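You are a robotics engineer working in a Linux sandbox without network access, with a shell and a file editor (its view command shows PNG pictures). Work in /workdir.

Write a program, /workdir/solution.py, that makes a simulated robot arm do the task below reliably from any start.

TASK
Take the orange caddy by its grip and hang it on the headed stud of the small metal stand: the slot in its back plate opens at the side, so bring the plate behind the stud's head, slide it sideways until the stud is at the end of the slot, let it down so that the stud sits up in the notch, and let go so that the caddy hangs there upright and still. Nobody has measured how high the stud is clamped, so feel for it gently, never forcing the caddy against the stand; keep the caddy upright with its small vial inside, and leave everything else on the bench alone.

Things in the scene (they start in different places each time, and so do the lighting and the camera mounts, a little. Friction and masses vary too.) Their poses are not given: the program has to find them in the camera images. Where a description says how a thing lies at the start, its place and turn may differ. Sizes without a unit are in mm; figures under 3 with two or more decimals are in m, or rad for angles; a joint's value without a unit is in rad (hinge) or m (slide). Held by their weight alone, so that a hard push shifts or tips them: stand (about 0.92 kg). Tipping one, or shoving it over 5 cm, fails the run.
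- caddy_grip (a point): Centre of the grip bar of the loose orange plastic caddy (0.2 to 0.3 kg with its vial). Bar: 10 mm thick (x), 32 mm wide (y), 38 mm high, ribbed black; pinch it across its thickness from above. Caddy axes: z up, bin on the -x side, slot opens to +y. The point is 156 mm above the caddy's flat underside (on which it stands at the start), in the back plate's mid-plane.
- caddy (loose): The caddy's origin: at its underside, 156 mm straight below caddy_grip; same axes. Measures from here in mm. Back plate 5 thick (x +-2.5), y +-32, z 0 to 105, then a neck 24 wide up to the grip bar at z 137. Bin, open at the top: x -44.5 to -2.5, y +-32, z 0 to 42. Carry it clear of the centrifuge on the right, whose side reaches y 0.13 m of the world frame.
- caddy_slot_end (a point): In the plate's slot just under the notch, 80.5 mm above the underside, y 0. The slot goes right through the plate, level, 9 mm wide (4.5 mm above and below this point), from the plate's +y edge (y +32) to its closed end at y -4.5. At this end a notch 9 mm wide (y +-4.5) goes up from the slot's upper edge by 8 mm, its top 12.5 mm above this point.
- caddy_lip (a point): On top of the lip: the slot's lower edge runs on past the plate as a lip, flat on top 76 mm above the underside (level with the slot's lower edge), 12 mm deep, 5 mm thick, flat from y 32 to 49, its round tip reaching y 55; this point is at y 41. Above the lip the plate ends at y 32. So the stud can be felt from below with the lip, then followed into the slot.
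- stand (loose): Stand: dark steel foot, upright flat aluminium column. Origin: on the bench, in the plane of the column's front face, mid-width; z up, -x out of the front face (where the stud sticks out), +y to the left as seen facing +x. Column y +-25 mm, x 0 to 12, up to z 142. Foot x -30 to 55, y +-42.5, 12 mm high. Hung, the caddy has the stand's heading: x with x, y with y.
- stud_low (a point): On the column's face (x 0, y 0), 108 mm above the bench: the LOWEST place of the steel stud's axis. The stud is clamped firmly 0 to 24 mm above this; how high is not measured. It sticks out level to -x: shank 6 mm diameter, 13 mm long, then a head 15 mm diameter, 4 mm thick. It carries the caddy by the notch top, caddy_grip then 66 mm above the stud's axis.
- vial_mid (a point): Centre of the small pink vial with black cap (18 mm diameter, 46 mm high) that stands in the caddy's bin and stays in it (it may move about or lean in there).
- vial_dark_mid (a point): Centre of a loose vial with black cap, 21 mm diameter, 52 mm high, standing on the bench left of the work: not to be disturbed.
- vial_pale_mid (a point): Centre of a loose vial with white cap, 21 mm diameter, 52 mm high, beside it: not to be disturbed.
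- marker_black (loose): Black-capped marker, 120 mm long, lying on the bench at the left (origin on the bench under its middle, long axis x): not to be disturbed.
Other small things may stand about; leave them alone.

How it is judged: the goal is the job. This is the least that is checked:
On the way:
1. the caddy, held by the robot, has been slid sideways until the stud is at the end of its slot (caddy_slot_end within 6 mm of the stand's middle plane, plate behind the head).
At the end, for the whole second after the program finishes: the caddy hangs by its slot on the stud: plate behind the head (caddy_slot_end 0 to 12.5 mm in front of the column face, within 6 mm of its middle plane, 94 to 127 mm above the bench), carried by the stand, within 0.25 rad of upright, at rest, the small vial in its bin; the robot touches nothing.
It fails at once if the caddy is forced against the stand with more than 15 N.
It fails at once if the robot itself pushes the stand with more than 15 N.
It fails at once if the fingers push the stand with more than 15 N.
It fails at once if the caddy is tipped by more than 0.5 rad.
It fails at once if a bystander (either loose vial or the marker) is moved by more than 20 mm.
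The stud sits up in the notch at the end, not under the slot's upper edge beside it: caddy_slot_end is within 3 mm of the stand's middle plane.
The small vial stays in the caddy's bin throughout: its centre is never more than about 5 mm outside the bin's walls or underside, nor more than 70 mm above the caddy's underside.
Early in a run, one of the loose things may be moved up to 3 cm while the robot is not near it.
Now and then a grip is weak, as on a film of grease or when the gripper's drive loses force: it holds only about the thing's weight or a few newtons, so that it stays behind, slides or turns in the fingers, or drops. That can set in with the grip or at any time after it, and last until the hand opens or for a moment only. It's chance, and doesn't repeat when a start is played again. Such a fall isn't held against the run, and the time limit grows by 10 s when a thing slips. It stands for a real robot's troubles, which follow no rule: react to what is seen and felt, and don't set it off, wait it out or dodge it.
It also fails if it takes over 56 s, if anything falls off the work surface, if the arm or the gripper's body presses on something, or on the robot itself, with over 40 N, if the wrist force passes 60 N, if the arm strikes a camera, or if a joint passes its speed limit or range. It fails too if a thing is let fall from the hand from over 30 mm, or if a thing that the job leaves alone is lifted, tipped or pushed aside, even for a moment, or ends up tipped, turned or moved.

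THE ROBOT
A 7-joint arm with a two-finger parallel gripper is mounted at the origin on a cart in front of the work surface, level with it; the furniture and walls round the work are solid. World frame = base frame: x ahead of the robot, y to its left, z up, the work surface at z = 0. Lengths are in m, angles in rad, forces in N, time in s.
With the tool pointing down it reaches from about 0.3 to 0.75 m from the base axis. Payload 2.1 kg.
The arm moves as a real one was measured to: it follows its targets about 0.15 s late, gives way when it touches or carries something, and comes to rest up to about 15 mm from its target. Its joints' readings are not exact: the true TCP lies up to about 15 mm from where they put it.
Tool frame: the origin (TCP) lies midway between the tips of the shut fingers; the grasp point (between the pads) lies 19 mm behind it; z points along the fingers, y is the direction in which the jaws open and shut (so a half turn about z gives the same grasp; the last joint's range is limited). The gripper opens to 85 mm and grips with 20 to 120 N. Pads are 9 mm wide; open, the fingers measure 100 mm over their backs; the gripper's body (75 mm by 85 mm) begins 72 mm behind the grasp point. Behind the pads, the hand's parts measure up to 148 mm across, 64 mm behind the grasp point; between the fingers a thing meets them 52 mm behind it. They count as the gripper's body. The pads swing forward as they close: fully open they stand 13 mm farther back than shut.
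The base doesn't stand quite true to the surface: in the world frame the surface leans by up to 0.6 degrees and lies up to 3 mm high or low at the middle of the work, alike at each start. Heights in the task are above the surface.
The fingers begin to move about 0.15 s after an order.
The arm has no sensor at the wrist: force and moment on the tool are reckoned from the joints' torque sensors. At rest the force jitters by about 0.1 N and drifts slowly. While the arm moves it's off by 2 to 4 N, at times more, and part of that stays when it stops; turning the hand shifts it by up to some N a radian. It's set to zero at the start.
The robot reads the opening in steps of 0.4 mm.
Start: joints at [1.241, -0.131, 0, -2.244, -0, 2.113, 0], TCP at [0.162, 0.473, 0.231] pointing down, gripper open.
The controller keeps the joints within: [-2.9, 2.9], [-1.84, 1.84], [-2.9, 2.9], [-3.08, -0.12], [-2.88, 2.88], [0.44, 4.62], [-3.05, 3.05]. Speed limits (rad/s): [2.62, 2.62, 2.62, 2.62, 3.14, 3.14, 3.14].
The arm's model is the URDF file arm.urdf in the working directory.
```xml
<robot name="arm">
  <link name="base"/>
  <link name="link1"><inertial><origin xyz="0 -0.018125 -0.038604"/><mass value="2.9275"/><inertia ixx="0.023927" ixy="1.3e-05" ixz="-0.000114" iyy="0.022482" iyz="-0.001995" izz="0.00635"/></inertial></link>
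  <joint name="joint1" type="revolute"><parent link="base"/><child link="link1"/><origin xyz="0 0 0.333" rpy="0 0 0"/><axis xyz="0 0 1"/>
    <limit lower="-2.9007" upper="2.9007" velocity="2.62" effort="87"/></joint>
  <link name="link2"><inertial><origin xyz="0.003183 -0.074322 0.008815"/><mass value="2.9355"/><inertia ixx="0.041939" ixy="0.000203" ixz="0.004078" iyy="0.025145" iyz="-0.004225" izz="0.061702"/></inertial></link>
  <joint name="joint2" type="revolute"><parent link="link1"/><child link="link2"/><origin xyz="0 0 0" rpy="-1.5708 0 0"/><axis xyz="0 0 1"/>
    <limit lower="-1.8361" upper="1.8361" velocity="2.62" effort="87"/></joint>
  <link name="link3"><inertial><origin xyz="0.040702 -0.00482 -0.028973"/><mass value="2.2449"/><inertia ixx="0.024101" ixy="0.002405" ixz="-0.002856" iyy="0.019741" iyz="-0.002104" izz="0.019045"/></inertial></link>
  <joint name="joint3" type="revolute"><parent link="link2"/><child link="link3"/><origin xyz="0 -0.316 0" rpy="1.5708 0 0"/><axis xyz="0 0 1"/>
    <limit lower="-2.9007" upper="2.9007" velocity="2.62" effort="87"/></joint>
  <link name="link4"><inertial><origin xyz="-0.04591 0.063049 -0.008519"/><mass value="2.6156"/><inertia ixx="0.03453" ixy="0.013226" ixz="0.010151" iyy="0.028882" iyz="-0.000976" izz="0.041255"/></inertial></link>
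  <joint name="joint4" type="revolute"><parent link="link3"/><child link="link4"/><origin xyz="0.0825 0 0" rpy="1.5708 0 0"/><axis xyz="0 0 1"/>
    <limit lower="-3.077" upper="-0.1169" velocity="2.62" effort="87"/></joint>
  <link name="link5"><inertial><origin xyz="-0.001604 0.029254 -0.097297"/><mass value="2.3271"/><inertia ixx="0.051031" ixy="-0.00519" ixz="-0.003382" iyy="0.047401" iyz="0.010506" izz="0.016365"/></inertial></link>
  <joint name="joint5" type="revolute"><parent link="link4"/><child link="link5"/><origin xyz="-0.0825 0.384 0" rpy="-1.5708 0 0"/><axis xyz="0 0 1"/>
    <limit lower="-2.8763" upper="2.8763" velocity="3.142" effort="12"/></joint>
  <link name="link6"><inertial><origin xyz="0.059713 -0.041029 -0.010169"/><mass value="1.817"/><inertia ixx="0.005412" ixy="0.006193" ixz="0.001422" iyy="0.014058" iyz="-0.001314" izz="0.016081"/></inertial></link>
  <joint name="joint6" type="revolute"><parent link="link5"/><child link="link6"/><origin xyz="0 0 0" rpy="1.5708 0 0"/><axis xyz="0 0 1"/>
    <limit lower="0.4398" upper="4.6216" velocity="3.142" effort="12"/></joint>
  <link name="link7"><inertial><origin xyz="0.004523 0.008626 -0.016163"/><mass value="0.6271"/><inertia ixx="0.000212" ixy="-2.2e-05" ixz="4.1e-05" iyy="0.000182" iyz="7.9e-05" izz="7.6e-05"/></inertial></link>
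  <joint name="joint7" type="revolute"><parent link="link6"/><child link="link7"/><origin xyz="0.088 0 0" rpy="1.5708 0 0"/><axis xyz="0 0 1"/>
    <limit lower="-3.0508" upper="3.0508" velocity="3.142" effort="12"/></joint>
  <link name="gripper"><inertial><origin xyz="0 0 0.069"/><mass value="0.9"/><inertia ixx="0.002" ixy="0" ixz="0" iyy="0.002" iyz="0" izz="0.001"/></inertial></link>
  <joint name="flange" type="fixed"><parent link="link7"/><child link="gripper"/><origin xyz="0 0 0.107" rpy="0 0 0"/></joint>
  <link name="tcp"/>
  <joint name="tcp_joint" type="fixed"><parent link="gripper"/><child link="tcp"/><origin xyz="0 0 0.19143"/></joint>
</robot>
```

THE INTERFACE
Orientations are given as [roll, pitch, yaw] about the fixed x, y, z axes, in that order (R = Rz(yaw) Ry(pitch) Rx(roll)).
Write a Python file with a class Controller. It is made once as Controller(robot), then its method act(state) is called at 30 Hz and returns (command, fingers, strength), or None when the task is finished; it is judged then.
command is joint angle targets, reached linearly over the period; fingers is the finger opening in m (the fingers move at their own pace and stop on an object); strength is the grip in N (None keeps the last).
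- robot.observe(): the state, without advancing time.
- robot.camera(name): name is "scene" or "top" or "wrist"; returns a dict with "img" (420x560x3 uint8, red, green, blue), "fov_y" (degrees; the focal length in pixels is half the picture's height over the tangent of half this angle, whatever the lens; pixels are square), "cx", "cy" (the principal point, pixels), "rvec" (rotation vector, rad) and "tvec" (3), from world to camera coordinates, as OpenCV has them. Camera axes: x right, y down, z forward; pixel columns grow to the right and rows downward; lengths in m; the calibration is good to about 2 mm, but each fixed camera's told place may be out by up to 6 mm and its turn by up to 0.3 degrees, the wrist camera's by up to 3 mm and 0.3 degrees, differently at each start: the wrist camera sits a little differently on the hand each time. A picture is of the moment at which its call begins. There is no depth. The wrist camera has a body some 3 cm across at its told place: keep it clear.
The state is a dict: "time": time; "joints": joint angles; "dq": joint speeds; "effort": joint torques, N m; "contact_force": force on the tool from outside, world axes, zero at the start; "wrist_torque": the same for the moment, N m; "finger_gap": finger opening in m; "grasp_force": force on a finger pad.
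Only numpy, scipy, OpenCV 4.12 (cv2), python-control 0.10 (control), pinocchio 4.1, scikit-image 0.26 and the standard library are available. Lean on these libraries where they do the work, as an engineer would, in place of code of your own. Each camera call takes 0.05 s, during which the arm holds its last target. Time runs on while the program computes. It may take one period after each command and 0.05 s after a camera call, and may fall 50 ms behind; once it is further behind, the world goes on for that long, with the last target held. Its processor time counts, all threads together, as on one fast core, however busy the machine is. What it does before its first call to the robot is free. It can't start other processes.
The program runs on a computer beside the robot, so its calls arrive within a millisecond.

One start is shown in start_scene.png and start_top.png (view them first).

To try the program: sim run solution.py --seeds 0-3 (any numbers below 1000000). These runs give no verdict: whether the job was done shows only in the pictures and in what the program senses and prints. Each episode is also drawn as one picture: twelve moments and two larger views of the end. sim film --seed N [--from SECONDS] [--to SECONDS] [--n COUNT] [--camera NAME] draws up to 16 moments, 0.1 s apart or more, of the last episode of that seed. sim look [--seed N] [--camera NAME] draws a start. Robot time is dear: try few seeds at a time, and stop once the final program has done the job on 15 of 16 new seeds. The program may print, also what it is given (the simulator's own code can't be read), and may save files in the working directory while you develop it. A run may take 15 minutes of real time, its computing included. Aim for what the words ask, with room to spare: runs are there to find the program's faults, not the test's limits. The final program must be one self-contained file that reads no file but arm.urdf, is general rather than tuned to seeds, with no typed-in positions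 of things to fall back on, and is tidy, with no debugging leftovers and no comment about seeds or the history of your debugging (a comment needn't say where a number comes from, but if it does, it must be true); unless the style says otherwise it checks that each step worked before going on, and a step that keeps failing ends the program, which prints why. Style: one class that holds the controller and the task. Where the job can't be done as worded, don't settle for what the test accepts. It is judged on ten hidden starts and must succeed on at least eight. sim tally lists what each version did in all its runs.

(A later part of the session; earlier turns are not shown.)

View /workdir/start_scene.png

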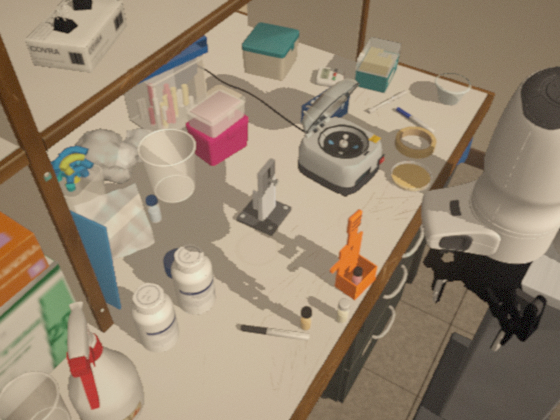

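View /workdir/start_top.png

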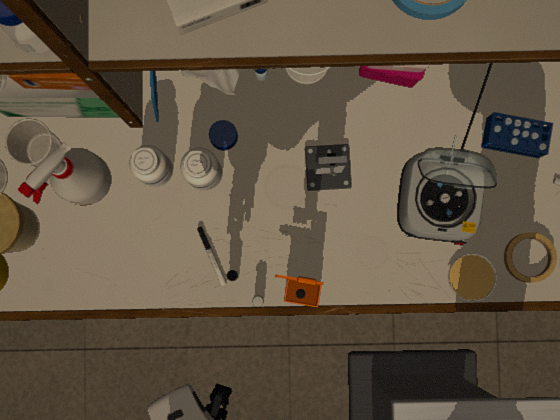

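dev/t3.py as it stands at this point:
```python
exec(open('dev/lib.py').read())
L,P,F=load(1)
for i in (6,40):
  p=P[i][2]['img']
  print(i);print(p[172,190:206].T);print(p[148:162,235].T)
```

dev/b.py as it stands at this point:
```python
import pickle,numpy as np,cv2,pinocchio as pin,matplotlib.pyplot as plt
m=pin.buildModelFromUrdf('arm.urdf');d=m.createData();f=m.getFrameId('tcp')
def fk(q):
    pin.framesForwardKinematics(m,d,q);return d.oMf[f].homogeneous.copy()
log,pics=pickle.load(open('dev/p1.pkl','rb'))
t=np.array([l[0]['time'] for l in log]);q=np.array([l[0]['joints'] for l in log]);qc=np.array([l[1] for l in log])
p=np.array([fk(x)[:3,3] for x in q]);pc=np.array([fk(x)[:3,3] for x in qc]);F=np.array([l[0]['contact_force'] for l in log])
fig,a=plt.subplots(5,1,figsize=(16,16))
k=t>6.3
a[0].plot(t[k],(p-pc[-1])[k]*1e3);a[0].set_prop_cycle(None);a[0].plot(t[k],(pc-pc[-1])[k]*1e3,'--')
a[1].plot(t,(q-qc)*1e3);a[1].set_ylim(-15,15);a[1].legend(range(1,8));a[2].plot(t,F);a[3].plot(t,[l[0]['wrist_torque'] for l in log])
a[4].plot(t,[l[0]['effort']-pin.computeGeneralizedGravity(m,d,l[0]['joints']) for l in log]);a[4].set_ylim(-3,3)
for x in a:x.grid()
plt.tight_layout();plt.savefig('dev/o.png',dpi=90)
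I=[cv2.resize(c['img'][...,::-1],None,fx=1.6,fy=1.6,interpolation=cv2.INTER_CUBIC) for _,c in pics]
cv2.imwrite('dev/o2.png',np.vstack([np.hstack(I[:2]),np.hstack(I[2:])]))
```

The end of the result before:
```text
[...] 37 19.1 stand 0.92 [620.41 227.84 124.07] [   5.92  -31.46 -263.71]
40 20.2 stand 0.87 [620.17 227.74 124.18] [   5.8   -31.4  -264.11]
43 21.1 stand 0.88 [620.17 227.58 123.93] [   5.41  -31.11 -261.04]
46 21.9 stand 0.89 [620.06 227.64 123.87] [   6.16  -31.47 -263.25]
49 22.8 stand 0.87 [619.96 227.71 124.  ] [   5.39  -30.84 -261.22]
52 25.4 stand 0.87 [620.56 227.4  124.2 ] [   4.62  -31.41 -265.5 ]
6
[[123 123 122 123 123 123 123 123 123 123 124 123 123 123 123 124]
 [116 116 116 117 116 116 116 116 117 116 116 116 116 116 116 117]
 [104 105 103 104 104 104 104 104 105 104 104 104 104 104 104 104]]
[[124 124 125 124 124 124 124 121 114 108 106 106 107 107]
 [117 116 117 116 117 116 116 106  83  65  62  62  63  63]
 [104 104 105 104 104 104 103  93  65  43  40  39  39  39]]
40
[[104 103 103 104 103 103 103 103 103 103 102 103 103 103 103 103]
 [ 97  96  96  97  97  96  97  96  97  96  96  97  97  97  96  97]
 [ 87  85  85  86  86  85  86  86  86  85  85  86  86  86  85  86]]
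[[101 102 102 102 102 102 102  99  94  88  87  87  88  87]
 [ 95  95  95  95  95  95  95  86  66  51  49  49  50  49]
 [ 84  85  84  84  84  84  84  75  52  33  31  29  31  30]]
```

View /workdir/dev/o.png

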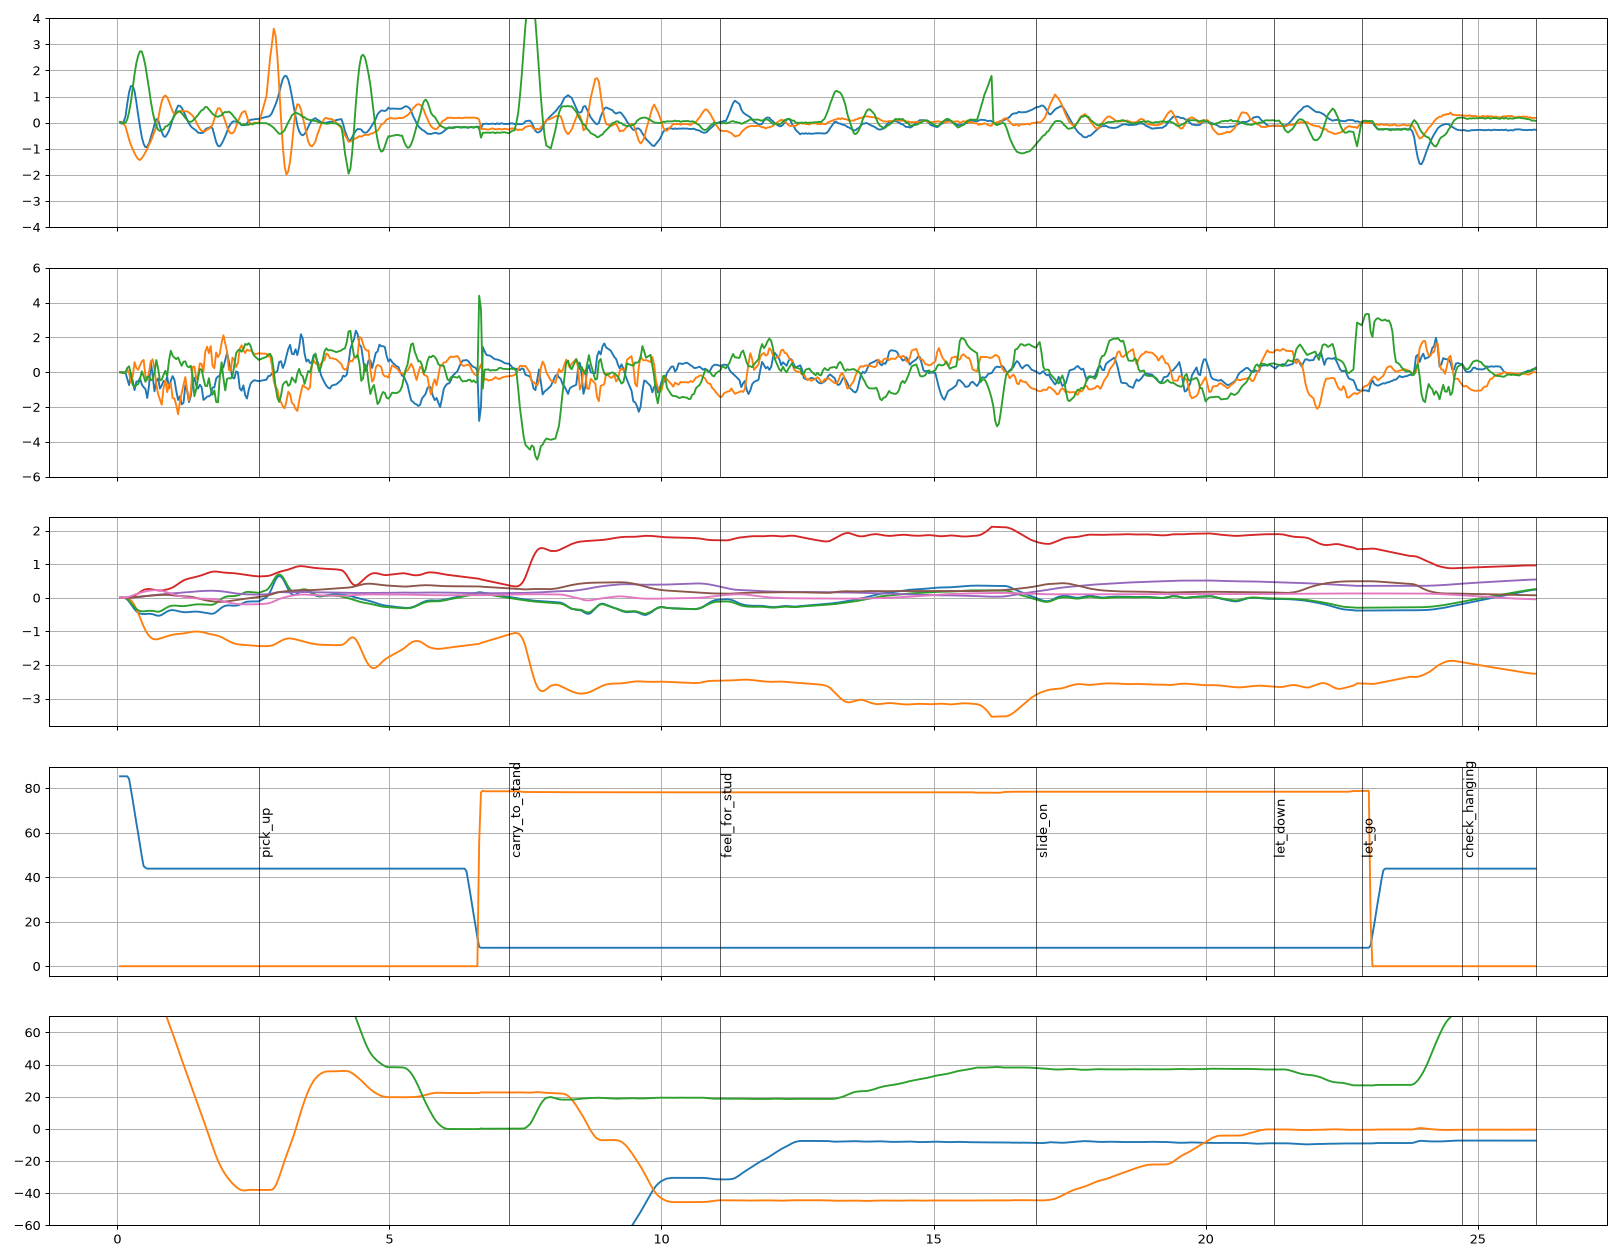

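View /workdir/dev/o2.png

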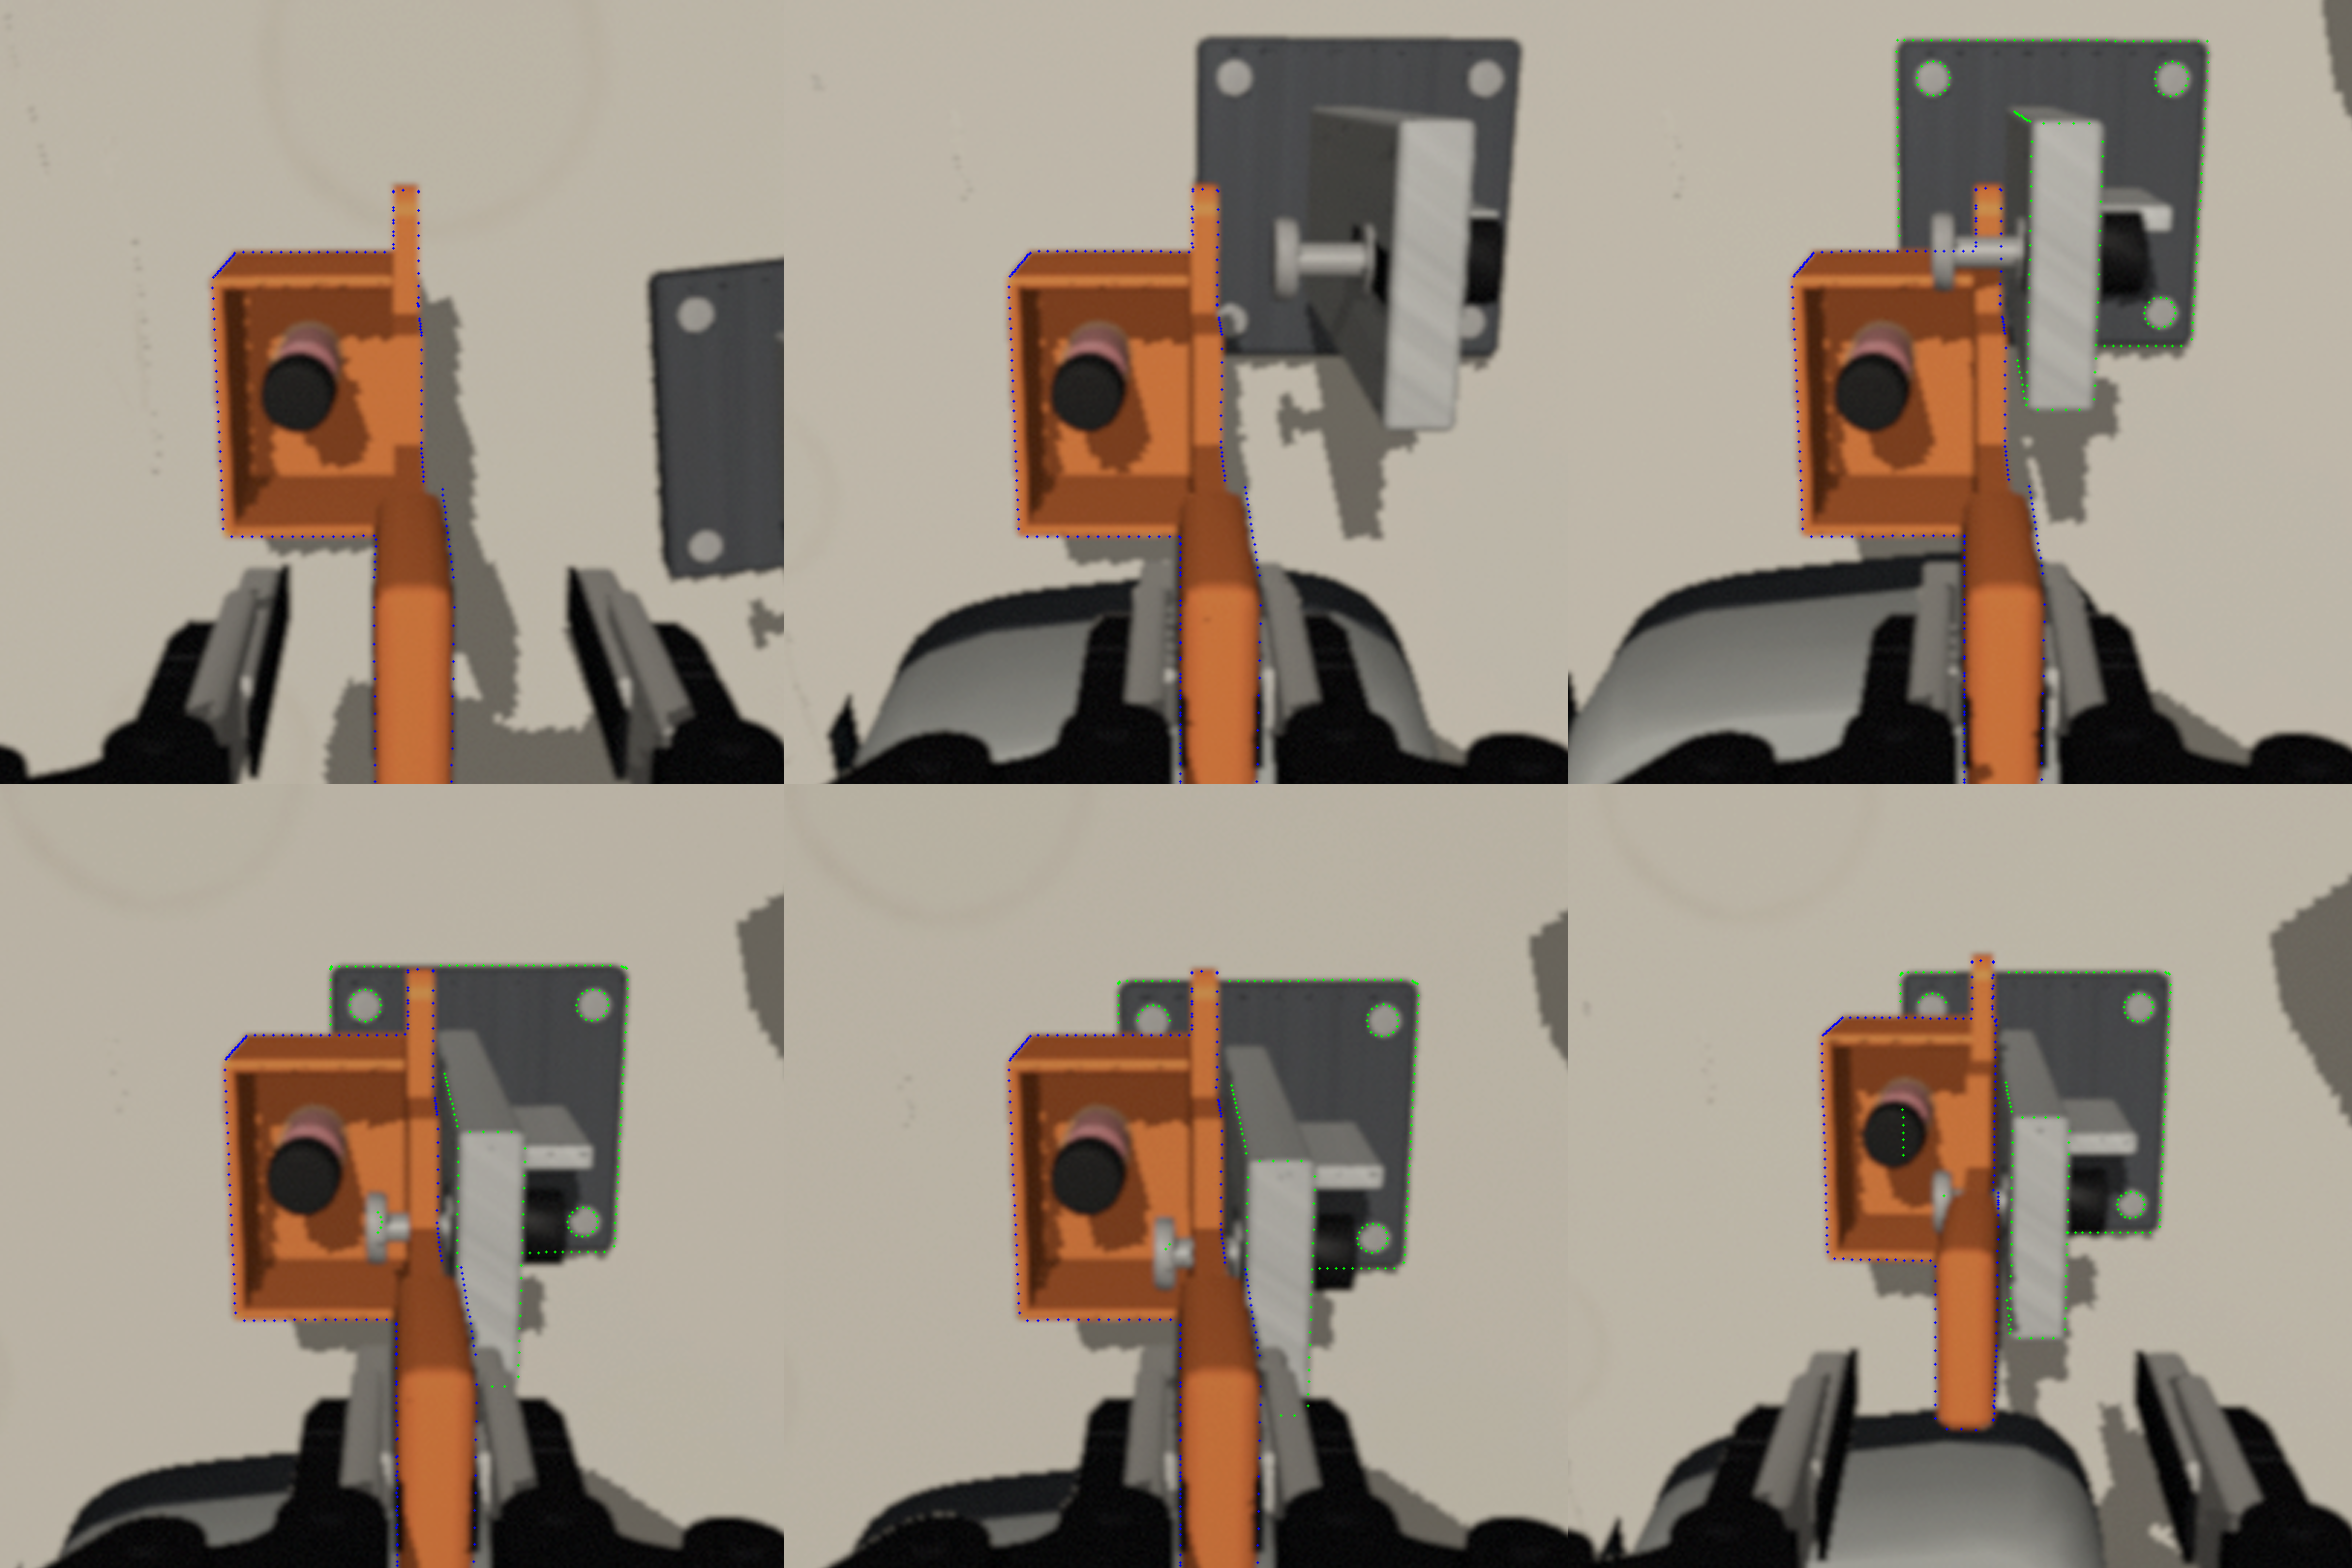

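```bash
cd /workdir; cat > dev/t3.py <<'E'
exec(open('dev/lib.py').read())
D={s:load(s) for s in (1,2)}
B0=CADDY_BOXES.copy()
def ev(name,gam=1):
  C.caddy_model=C.caddy_shape();print(name)
  for s,(L,P,F) in D.items():
    last={}
    for i,ch,pr,T,m in F:last[i,ch]=T
    S=last[30,'grey'];H=[];W=[];M=[]
    for (i,ch),T in last.items():
        if ch!='orange' or i==0:continue
        p=dict(P[i][2]);im=p['img'].astype('f')
        if gam!=1:p['img']=150*(im/150)**gam
        v=C.make_view(p);T,m=C.fit(C.caddy_model,v,T,FALLEN,radii=(3,2,2));M.append(m)
        if i<5 or i==len(P)-1:
            X=np.linalg.solve(S,T);W.append(np.r_[C.apply(X,SLOT_END)[1:],pin.log3(X[:3,:3])[0]]*1e3)
        elif i<len(P)-4:X=np.linalg.solve(P[i][3],T);H.append(np.r_[C.apply(X,SLOT_END),pin.log3(X[:3,:3])]*1e3)
    H=np.array(H);print('  ',s,'%.2f'%np.mean(M),'hold',H.mean(0)[1:4],'ptp',np.ptp(H,axis=0)[1:4],*W[:3],'hung-felt %.1f'%(W[3][1]+9.5-L[-1]['stud']*1e3),W[3][0].round(1))
ev('base')
for hx,hy,z0,z1 in ((4.5,16,137,175),(4.3,16,137,175),(4.5,15.5,138,174.5),(4.0,15.5,138,174.5)):
    CADDY_BOXES[:]=B0;CADDY_BOXES[6]=np.array([-hx,hx,-hy,hy,z0,z1])*MM;ev((hx,hy,z0,z1))
CADDY_BOXES[6]=np.array([-4.5,4.5,-15.5,15.5,138,174.5])*MM
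ev('gamma',1.5);ev('gamma',2.2)
E
python dev/t3.py
```

```text
base
   1 0.89 hold [  0.36 -75.12   4.69] ptp [ 1.69  2.56 14.73] [-69.95  76.54   0.19] [-69.16  79.05   0.06] [-69.19  78.29   9.05] hung-felt -0.9 -1.1
   2 0.82 hold [  0.72 -74.31  -0.11] ptp [0.86 1.57 5.5 ] [20.29 72.75  9.34] [22.89 81.13 -1.12] [22.93 81.5   4.44] hung-felt -3.9 -1.6
(4.5, 16, 137, 175)
   1 0.91 hold [  1.32 -73.39  -1.83] ptp [0.93 2.07 6.06] [-69.88  76.61  -0.92] [-68.77  80.19  -2.42] [-67.88  81.18  -2.34] hung-felt 0.5 -0.5
   2 0.91 hold [  1.19 -73.35  -2.41] ptp [1.45 2.67 9.02] [20.73 74.4   5.72] [23.46 82.58 -4.45] [24.04 83.66 -4.28] hung-felt -1.9 -0.8
(4.3, 16, 137, 175)
   1 0.89 hold [  1.52 -73.02  -3.32] ptp [0.9  2.13 5.53] [-69.87  76.75  -1.2 ] [-68.7   80.38  -3.08] [-67.65  81.59  -4.42] hung-felt 0.9 -0.3
   2 0.86 hold [  0.87 -73.94  -1.47] ptp [1.33 2.43 8.41] [20.88 75.    4.8 ] [23.47 82.45 -4.88] [24.38 84.38 -7.22] hung-felt -1.5 -0.7
(4.5, 15.5, 138, 174.5)
   1 0.90 hold [  0.85 -73.64   4.24] ptp [1.11 2.09 7.73] [-70.17  76.55   3.38] [-69.26  79.66   3.68] [-68.27  81.05   3.51] hung-felt 0.4 -0.8
   2 0.90 hold [  0.63 -73.79   3.71] ptp [1.59 2.99 9.24] [20.46 74.53 10.3 ] [22.95 82.05  1.4 ] [23.73 83.69  0.85] hung-felt -2.0 -1.2
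(4.0, 15.5, 138, 174.5)
   1 0.82 hold [  1.37 -72.59   0.18] ptp [1.06 2.39 5.08] [-70.31  76.87   5.87] [-69.34  79.52   4.16] [-67.88  81.8   -0.87] hung-felt 0.9 -0.6
   2 0.83 hold [  0.04 -74.89   6.65] ptp [1.17 2.33 9.54] [20.49 75.38 12.97] [22.21 80.01  7.12] [24.17 84.63 -3.43] hung-felt -2.2 -1.2
gamma
   1 0.91 hold [  1.17 -72.91   2.72] ptp [0.73 1.41 5.18] [-69.75  78.71   1.86] [-68.77  81.14   1.31] [-67.75  82.34   0.66] hung-felt 1.3 -0.5
   2 0.91 hold [  0.95 -73.21   2.11] ptp [1.45 2.63 8.19] [19.52 71.91 17.36] [23.4  83.07 -0.18] [24.06 84.22 -0.19] hung-felt -2.0 -1.0
gamma
   1 0.89 hold [  1.76 -71.62   0.15] ptp [0.45 0.72 4.09] [-68.94  82.47  -1.68] [-68.05  83.36  -2.25] [-67.14  83.87  -1.36] hung-felt 2.8 -0.0
   2 0.91 hold [  1.34 -72.55   1.43] ptp [0.41 0.57 2.47] [17.83 65.06 40.79] [23.9  84.14 -0.85] [24.45 84.95 -0.86] hung-felt -3.5 -1.4
```

```bash
cd /workdir; cat > dev/t3.py <<'E'
exec(open('dev/lib.py').read())
D={s:load(s) for s in (1,2)}
B0=CADDY_BOXES.copy()
def view(P,i,gam):
    p=dict(P[i][2]);p['img']=150*(p['img'].astype('f')/150)**gam;return C.make_view(p)
def ev(name,gam=2.2):
  C.caddy_model=C.caddy_shape();C.caddy_model.faintest=3;C.stand_model=C.stand_shape();C.stand_model.faintest=1;print(name)
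  for s,(L,P,F) in D.items():
    last={}
    for i,ch,pr,T,m in F:last[i,ch]=T
    SS={i:C.fit(C.stand_model,view(P,i,gam),T,LOOSE,radii=(3,2,2)) for (i,ch),T in last.items() if ch=='grey' and i}
    S=SS[30][0];H={};W=[];M=[]
    if name=='base':print(np.array([np.r_[i,C.difference(S,T,np.array([0,0,.12]))*1e3,m] for i,(T,m) in SS.items()])[::4])
    for (i,ch),T in last.items():
        if ch!='orange' or i==0:continue
        T,m=C.fit(C.caddy_model,view(P,i,gam),T,FALLEN,radii=(3,2,2));M.append(m)
        if i<5 or i==len(P)-1:
            X=np.linalg.solve(S,T);W.append(np.r_[C.apply(X,SLOT_END)[1:],pin.log3(X[:3,:3])[0]]*1e3)
        elif i<len(P)-4:H[i]=np.linalg.solve(P[i][3],T)
    l=[l for l in L if l['stud']][0];stud=C.apply(np.linalg.solve(S,l['hand']@H[28]),np.array([0,LIP_Y,LIP_TOP]))[2]*1e3+3
    H=np.array([np.r_[C.apply(X,SLOT_END),pin.log3(X[:3,:3])]*1e3 for X in H.values()]);print('  ',s,'%.2f'%np.mean(M),'hold',H.mean(0)[1:4],'ptp',np.ptp(H,axis=0)[1:4],*W[:3],'stud %.1f hung-felt %.1f'%(stud,W[3][1]+9.5-stud),W[3][0].round(1))
CADDY_BOXES[6]=np.array([-4.5,4.5,-15.5,15.5,138,174.5])*MM
ev('base')
for hx,hy,z0,z1 in ((5,16,137,175),(4.7,16,137,175),(4.5,16,137,175),(4.7,15.5,138,174.5),(4.7,15,139,174)):
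    CADDY_BOXES[:]=B0;CADDY_BOXES[6]=np.array([-hx,hx,-hy,hy,z0,z1])*MM;ev((hx,hy,z0,z1))
L,P,F=D[2];O=[]
CADDY_BOXES[6]=np.array([-4.7,4.7,-15.5,15.5,138,174.5])*MM;C.caddy_model=C.caddy_shape()
for i in (2,3,8):
    T=[f[3] for f in F if f[0]==i and f[1]=='orange'][-1];T,m=C.fit(C.caddy_model,view(P,i,2.2),T,LOOSE,radii=(3,2,2));O.append(draw(P[i][2],[(C.caddy_model,T)],6,100)[:,250:950])
cv2.imwrite('dev/o2.png',np.hstack(O))
E
python dev/t3.py
```

View /workdir/dev/o2.png

```text
base
[[ 1.    1.06 -1.51  0.09  5.84  6.74  0.53  0.88]
 [18.    0.31  0.03 -0.07  1.64  3.62 -0.36  0.87]
 [22.   -0.1   0.26  0.09 -0.26  0.52 -1.09  0.91]
 [26.    0.01  0.16 -0.06 -0.4   0.35 -0.93  0.92]
 [30.    0.    0.    0.    0.   -0.   -0.    0.9 ]
 [34.   -0.04  0.02 -0.1  -0.25  0.13 -1.21  0.9 ]
 [38.   -0.02 -0.01  0.01 -0.67  0.82 -0.91  0.87]
 [42.   -0.03 -0.28 -0.86  1.16 -0.42 -1.66  0.81]
 [46.   -0.12 -0.23 -0.98  1.29 -0.75 -0.99  0.79]
 [50.    0.31 -0.79 -0.17  2.06  0.82 -2.94  0.79]]
   1 0.89 hold [  1.76 -71.63   0.18] ptp [0.43 0.66 4.11] [-68.84  81.55  -2.29] [-67.98  82.4   -2.85] [-67.05  82.96  -2.06] stud 117.3 hung-felt -0.7 -0.0
[[ 1.    1.6  -1.25 -0.84  4.64  4.14 -2.67  0.86]
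 [17.    0.3  -0.11 -0.48  2.65  3.28 -1.11  0.85]
 [21.   -0.33  0.36 -0.03 -0.85 -0.38 -1.44  0.93]
 [25.   -0.08  0.25 -0.24 -1.04  0.21 -1.15  0.92]
 [29.    0.1   0.13  0.17 -0.2   0.56 -2.    0.92]
 [33.   -0.04  0.13 -0.1  -0.46  0.56  1.18  0.88]
 [37.   -0.15  0.12 -0.11 -1.14  0.68 -1.33  0.85]
 [41.   -0.39 -0.1  -0.45 -0.41 -0.54 -2.05  0.85]
 [45.   -0.41 -0.36 -1.09 -0.39 -1.11 -1.9   0.91]
 [49.   -0.6  -0.31 -1.13  0.   -1.21 -1.74  0.86]
 [53.    0.31 -0.5  -1.05 -1.74  0.3  -1.32  0.79]]
   2 0.91 hold [  1.34 -72.55   1.43] ptp [0.41 0.57 2.47] [17.52 63.38 41.16] [23.64 82.59 -0.74] [24.18 83.4  -0.74] stud 119.6 hung-felt -5.1 -1.6
(5, 16, 137, 175)
   1 0.88 hold [  1.57 -72.64  -1.18] ptp [0.42 0.48 3.5 ] [-68.64  81.43  -5.42] [-67.81  82.    -7.31] [-67.51  81.31  -0.45] stud 116.1 hung-felt -1.7 -0.6
   2 0.79 hold [  1.21 -73.72  -0.43] ptp [0.44 1.06 1.93] [16.62 59.5  44.8 ] [23.99 82.93 -5.73] [23.68 81.44  0.52] stud 118.3 hung-felt -7.5 -2.4
(4.7, 16, 137, 175)
   1 0.90 hold [  2.04 -71.68  -4.58] ptp [0.38 0.61 3.27] [-68.58  81.58  -6.29] [-67.5   82.93  -8.62] [-66.95  82.58  -5.24] stud 117.0 hung-felt -1.1 -0.0
   2 0.85 hold [  1.43 -73.15  -1.65] ptp [0.29 0.54 3.04] [16.95 60.66 41.96] [23.73 82.14 -3.78] [23.9  82.04 -1.45] stud 118.8 hung-felt -6.2 -1.9
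(4.5, 16, 137, 175)
   1 0.90 hold [  2.3  -71.22  -6.51] ptp [0.63 0.89 5.34] [-68.56  81.66  -6.29] [-67.4   83.16  -9.3 ] [-66.74  82.99  -7.06] stud 117.5 hung-felt -1.0 0.2
   2 0.90 hold [  1.62 -72.68  -3.14] ptp [0.26 0.48 1.7 ] [17.65 62.77 37.52] [23.89 82.58 -4.84] [24.47 83.27 -5.59] stud 119.2 hung-felt -4.7 -1.3
(4.7, 15.5, 138, 174.5)
   1 0.91 hold [  1.76 -71.58   0.18] ptp [0.25 0.45 2.46] [-68.86  81.47  -2.29] [-67.91  82.55  -3.42] [-67.23  82.57  -0.74] stud 117.3 hung-felt -1.3 -0.3
   2 0.89 hold [  1.   -73.23   4.49] ptp [0.32 0.72 1.43] [16.96 61.76 44.49] [23.4  81.96  0.63] [23.6  82.19  3.61] stud 118.9 hung-felt -6.1 -2.1
(4.7, 15, 139, 174)
   1 0.93 hold [  1.61 -71.42   3.35] ptp [0.46 0.73 7.64] [-69.19  81.25   2.16] [-68.32  82.21   2.12] [-67.33  83.08   1.73] stud 117.6 hung-felt -1.6 -0.6
   2 0.90 hold [  0.88 -72.89   7.66] ptp [0.22 0.39 1.45] [16.95 62.8  47.15] [23.05 81.73  5.62] [23.49 82.59  7.05] stud 119.6 hung-felt -6.5 -2.4
```

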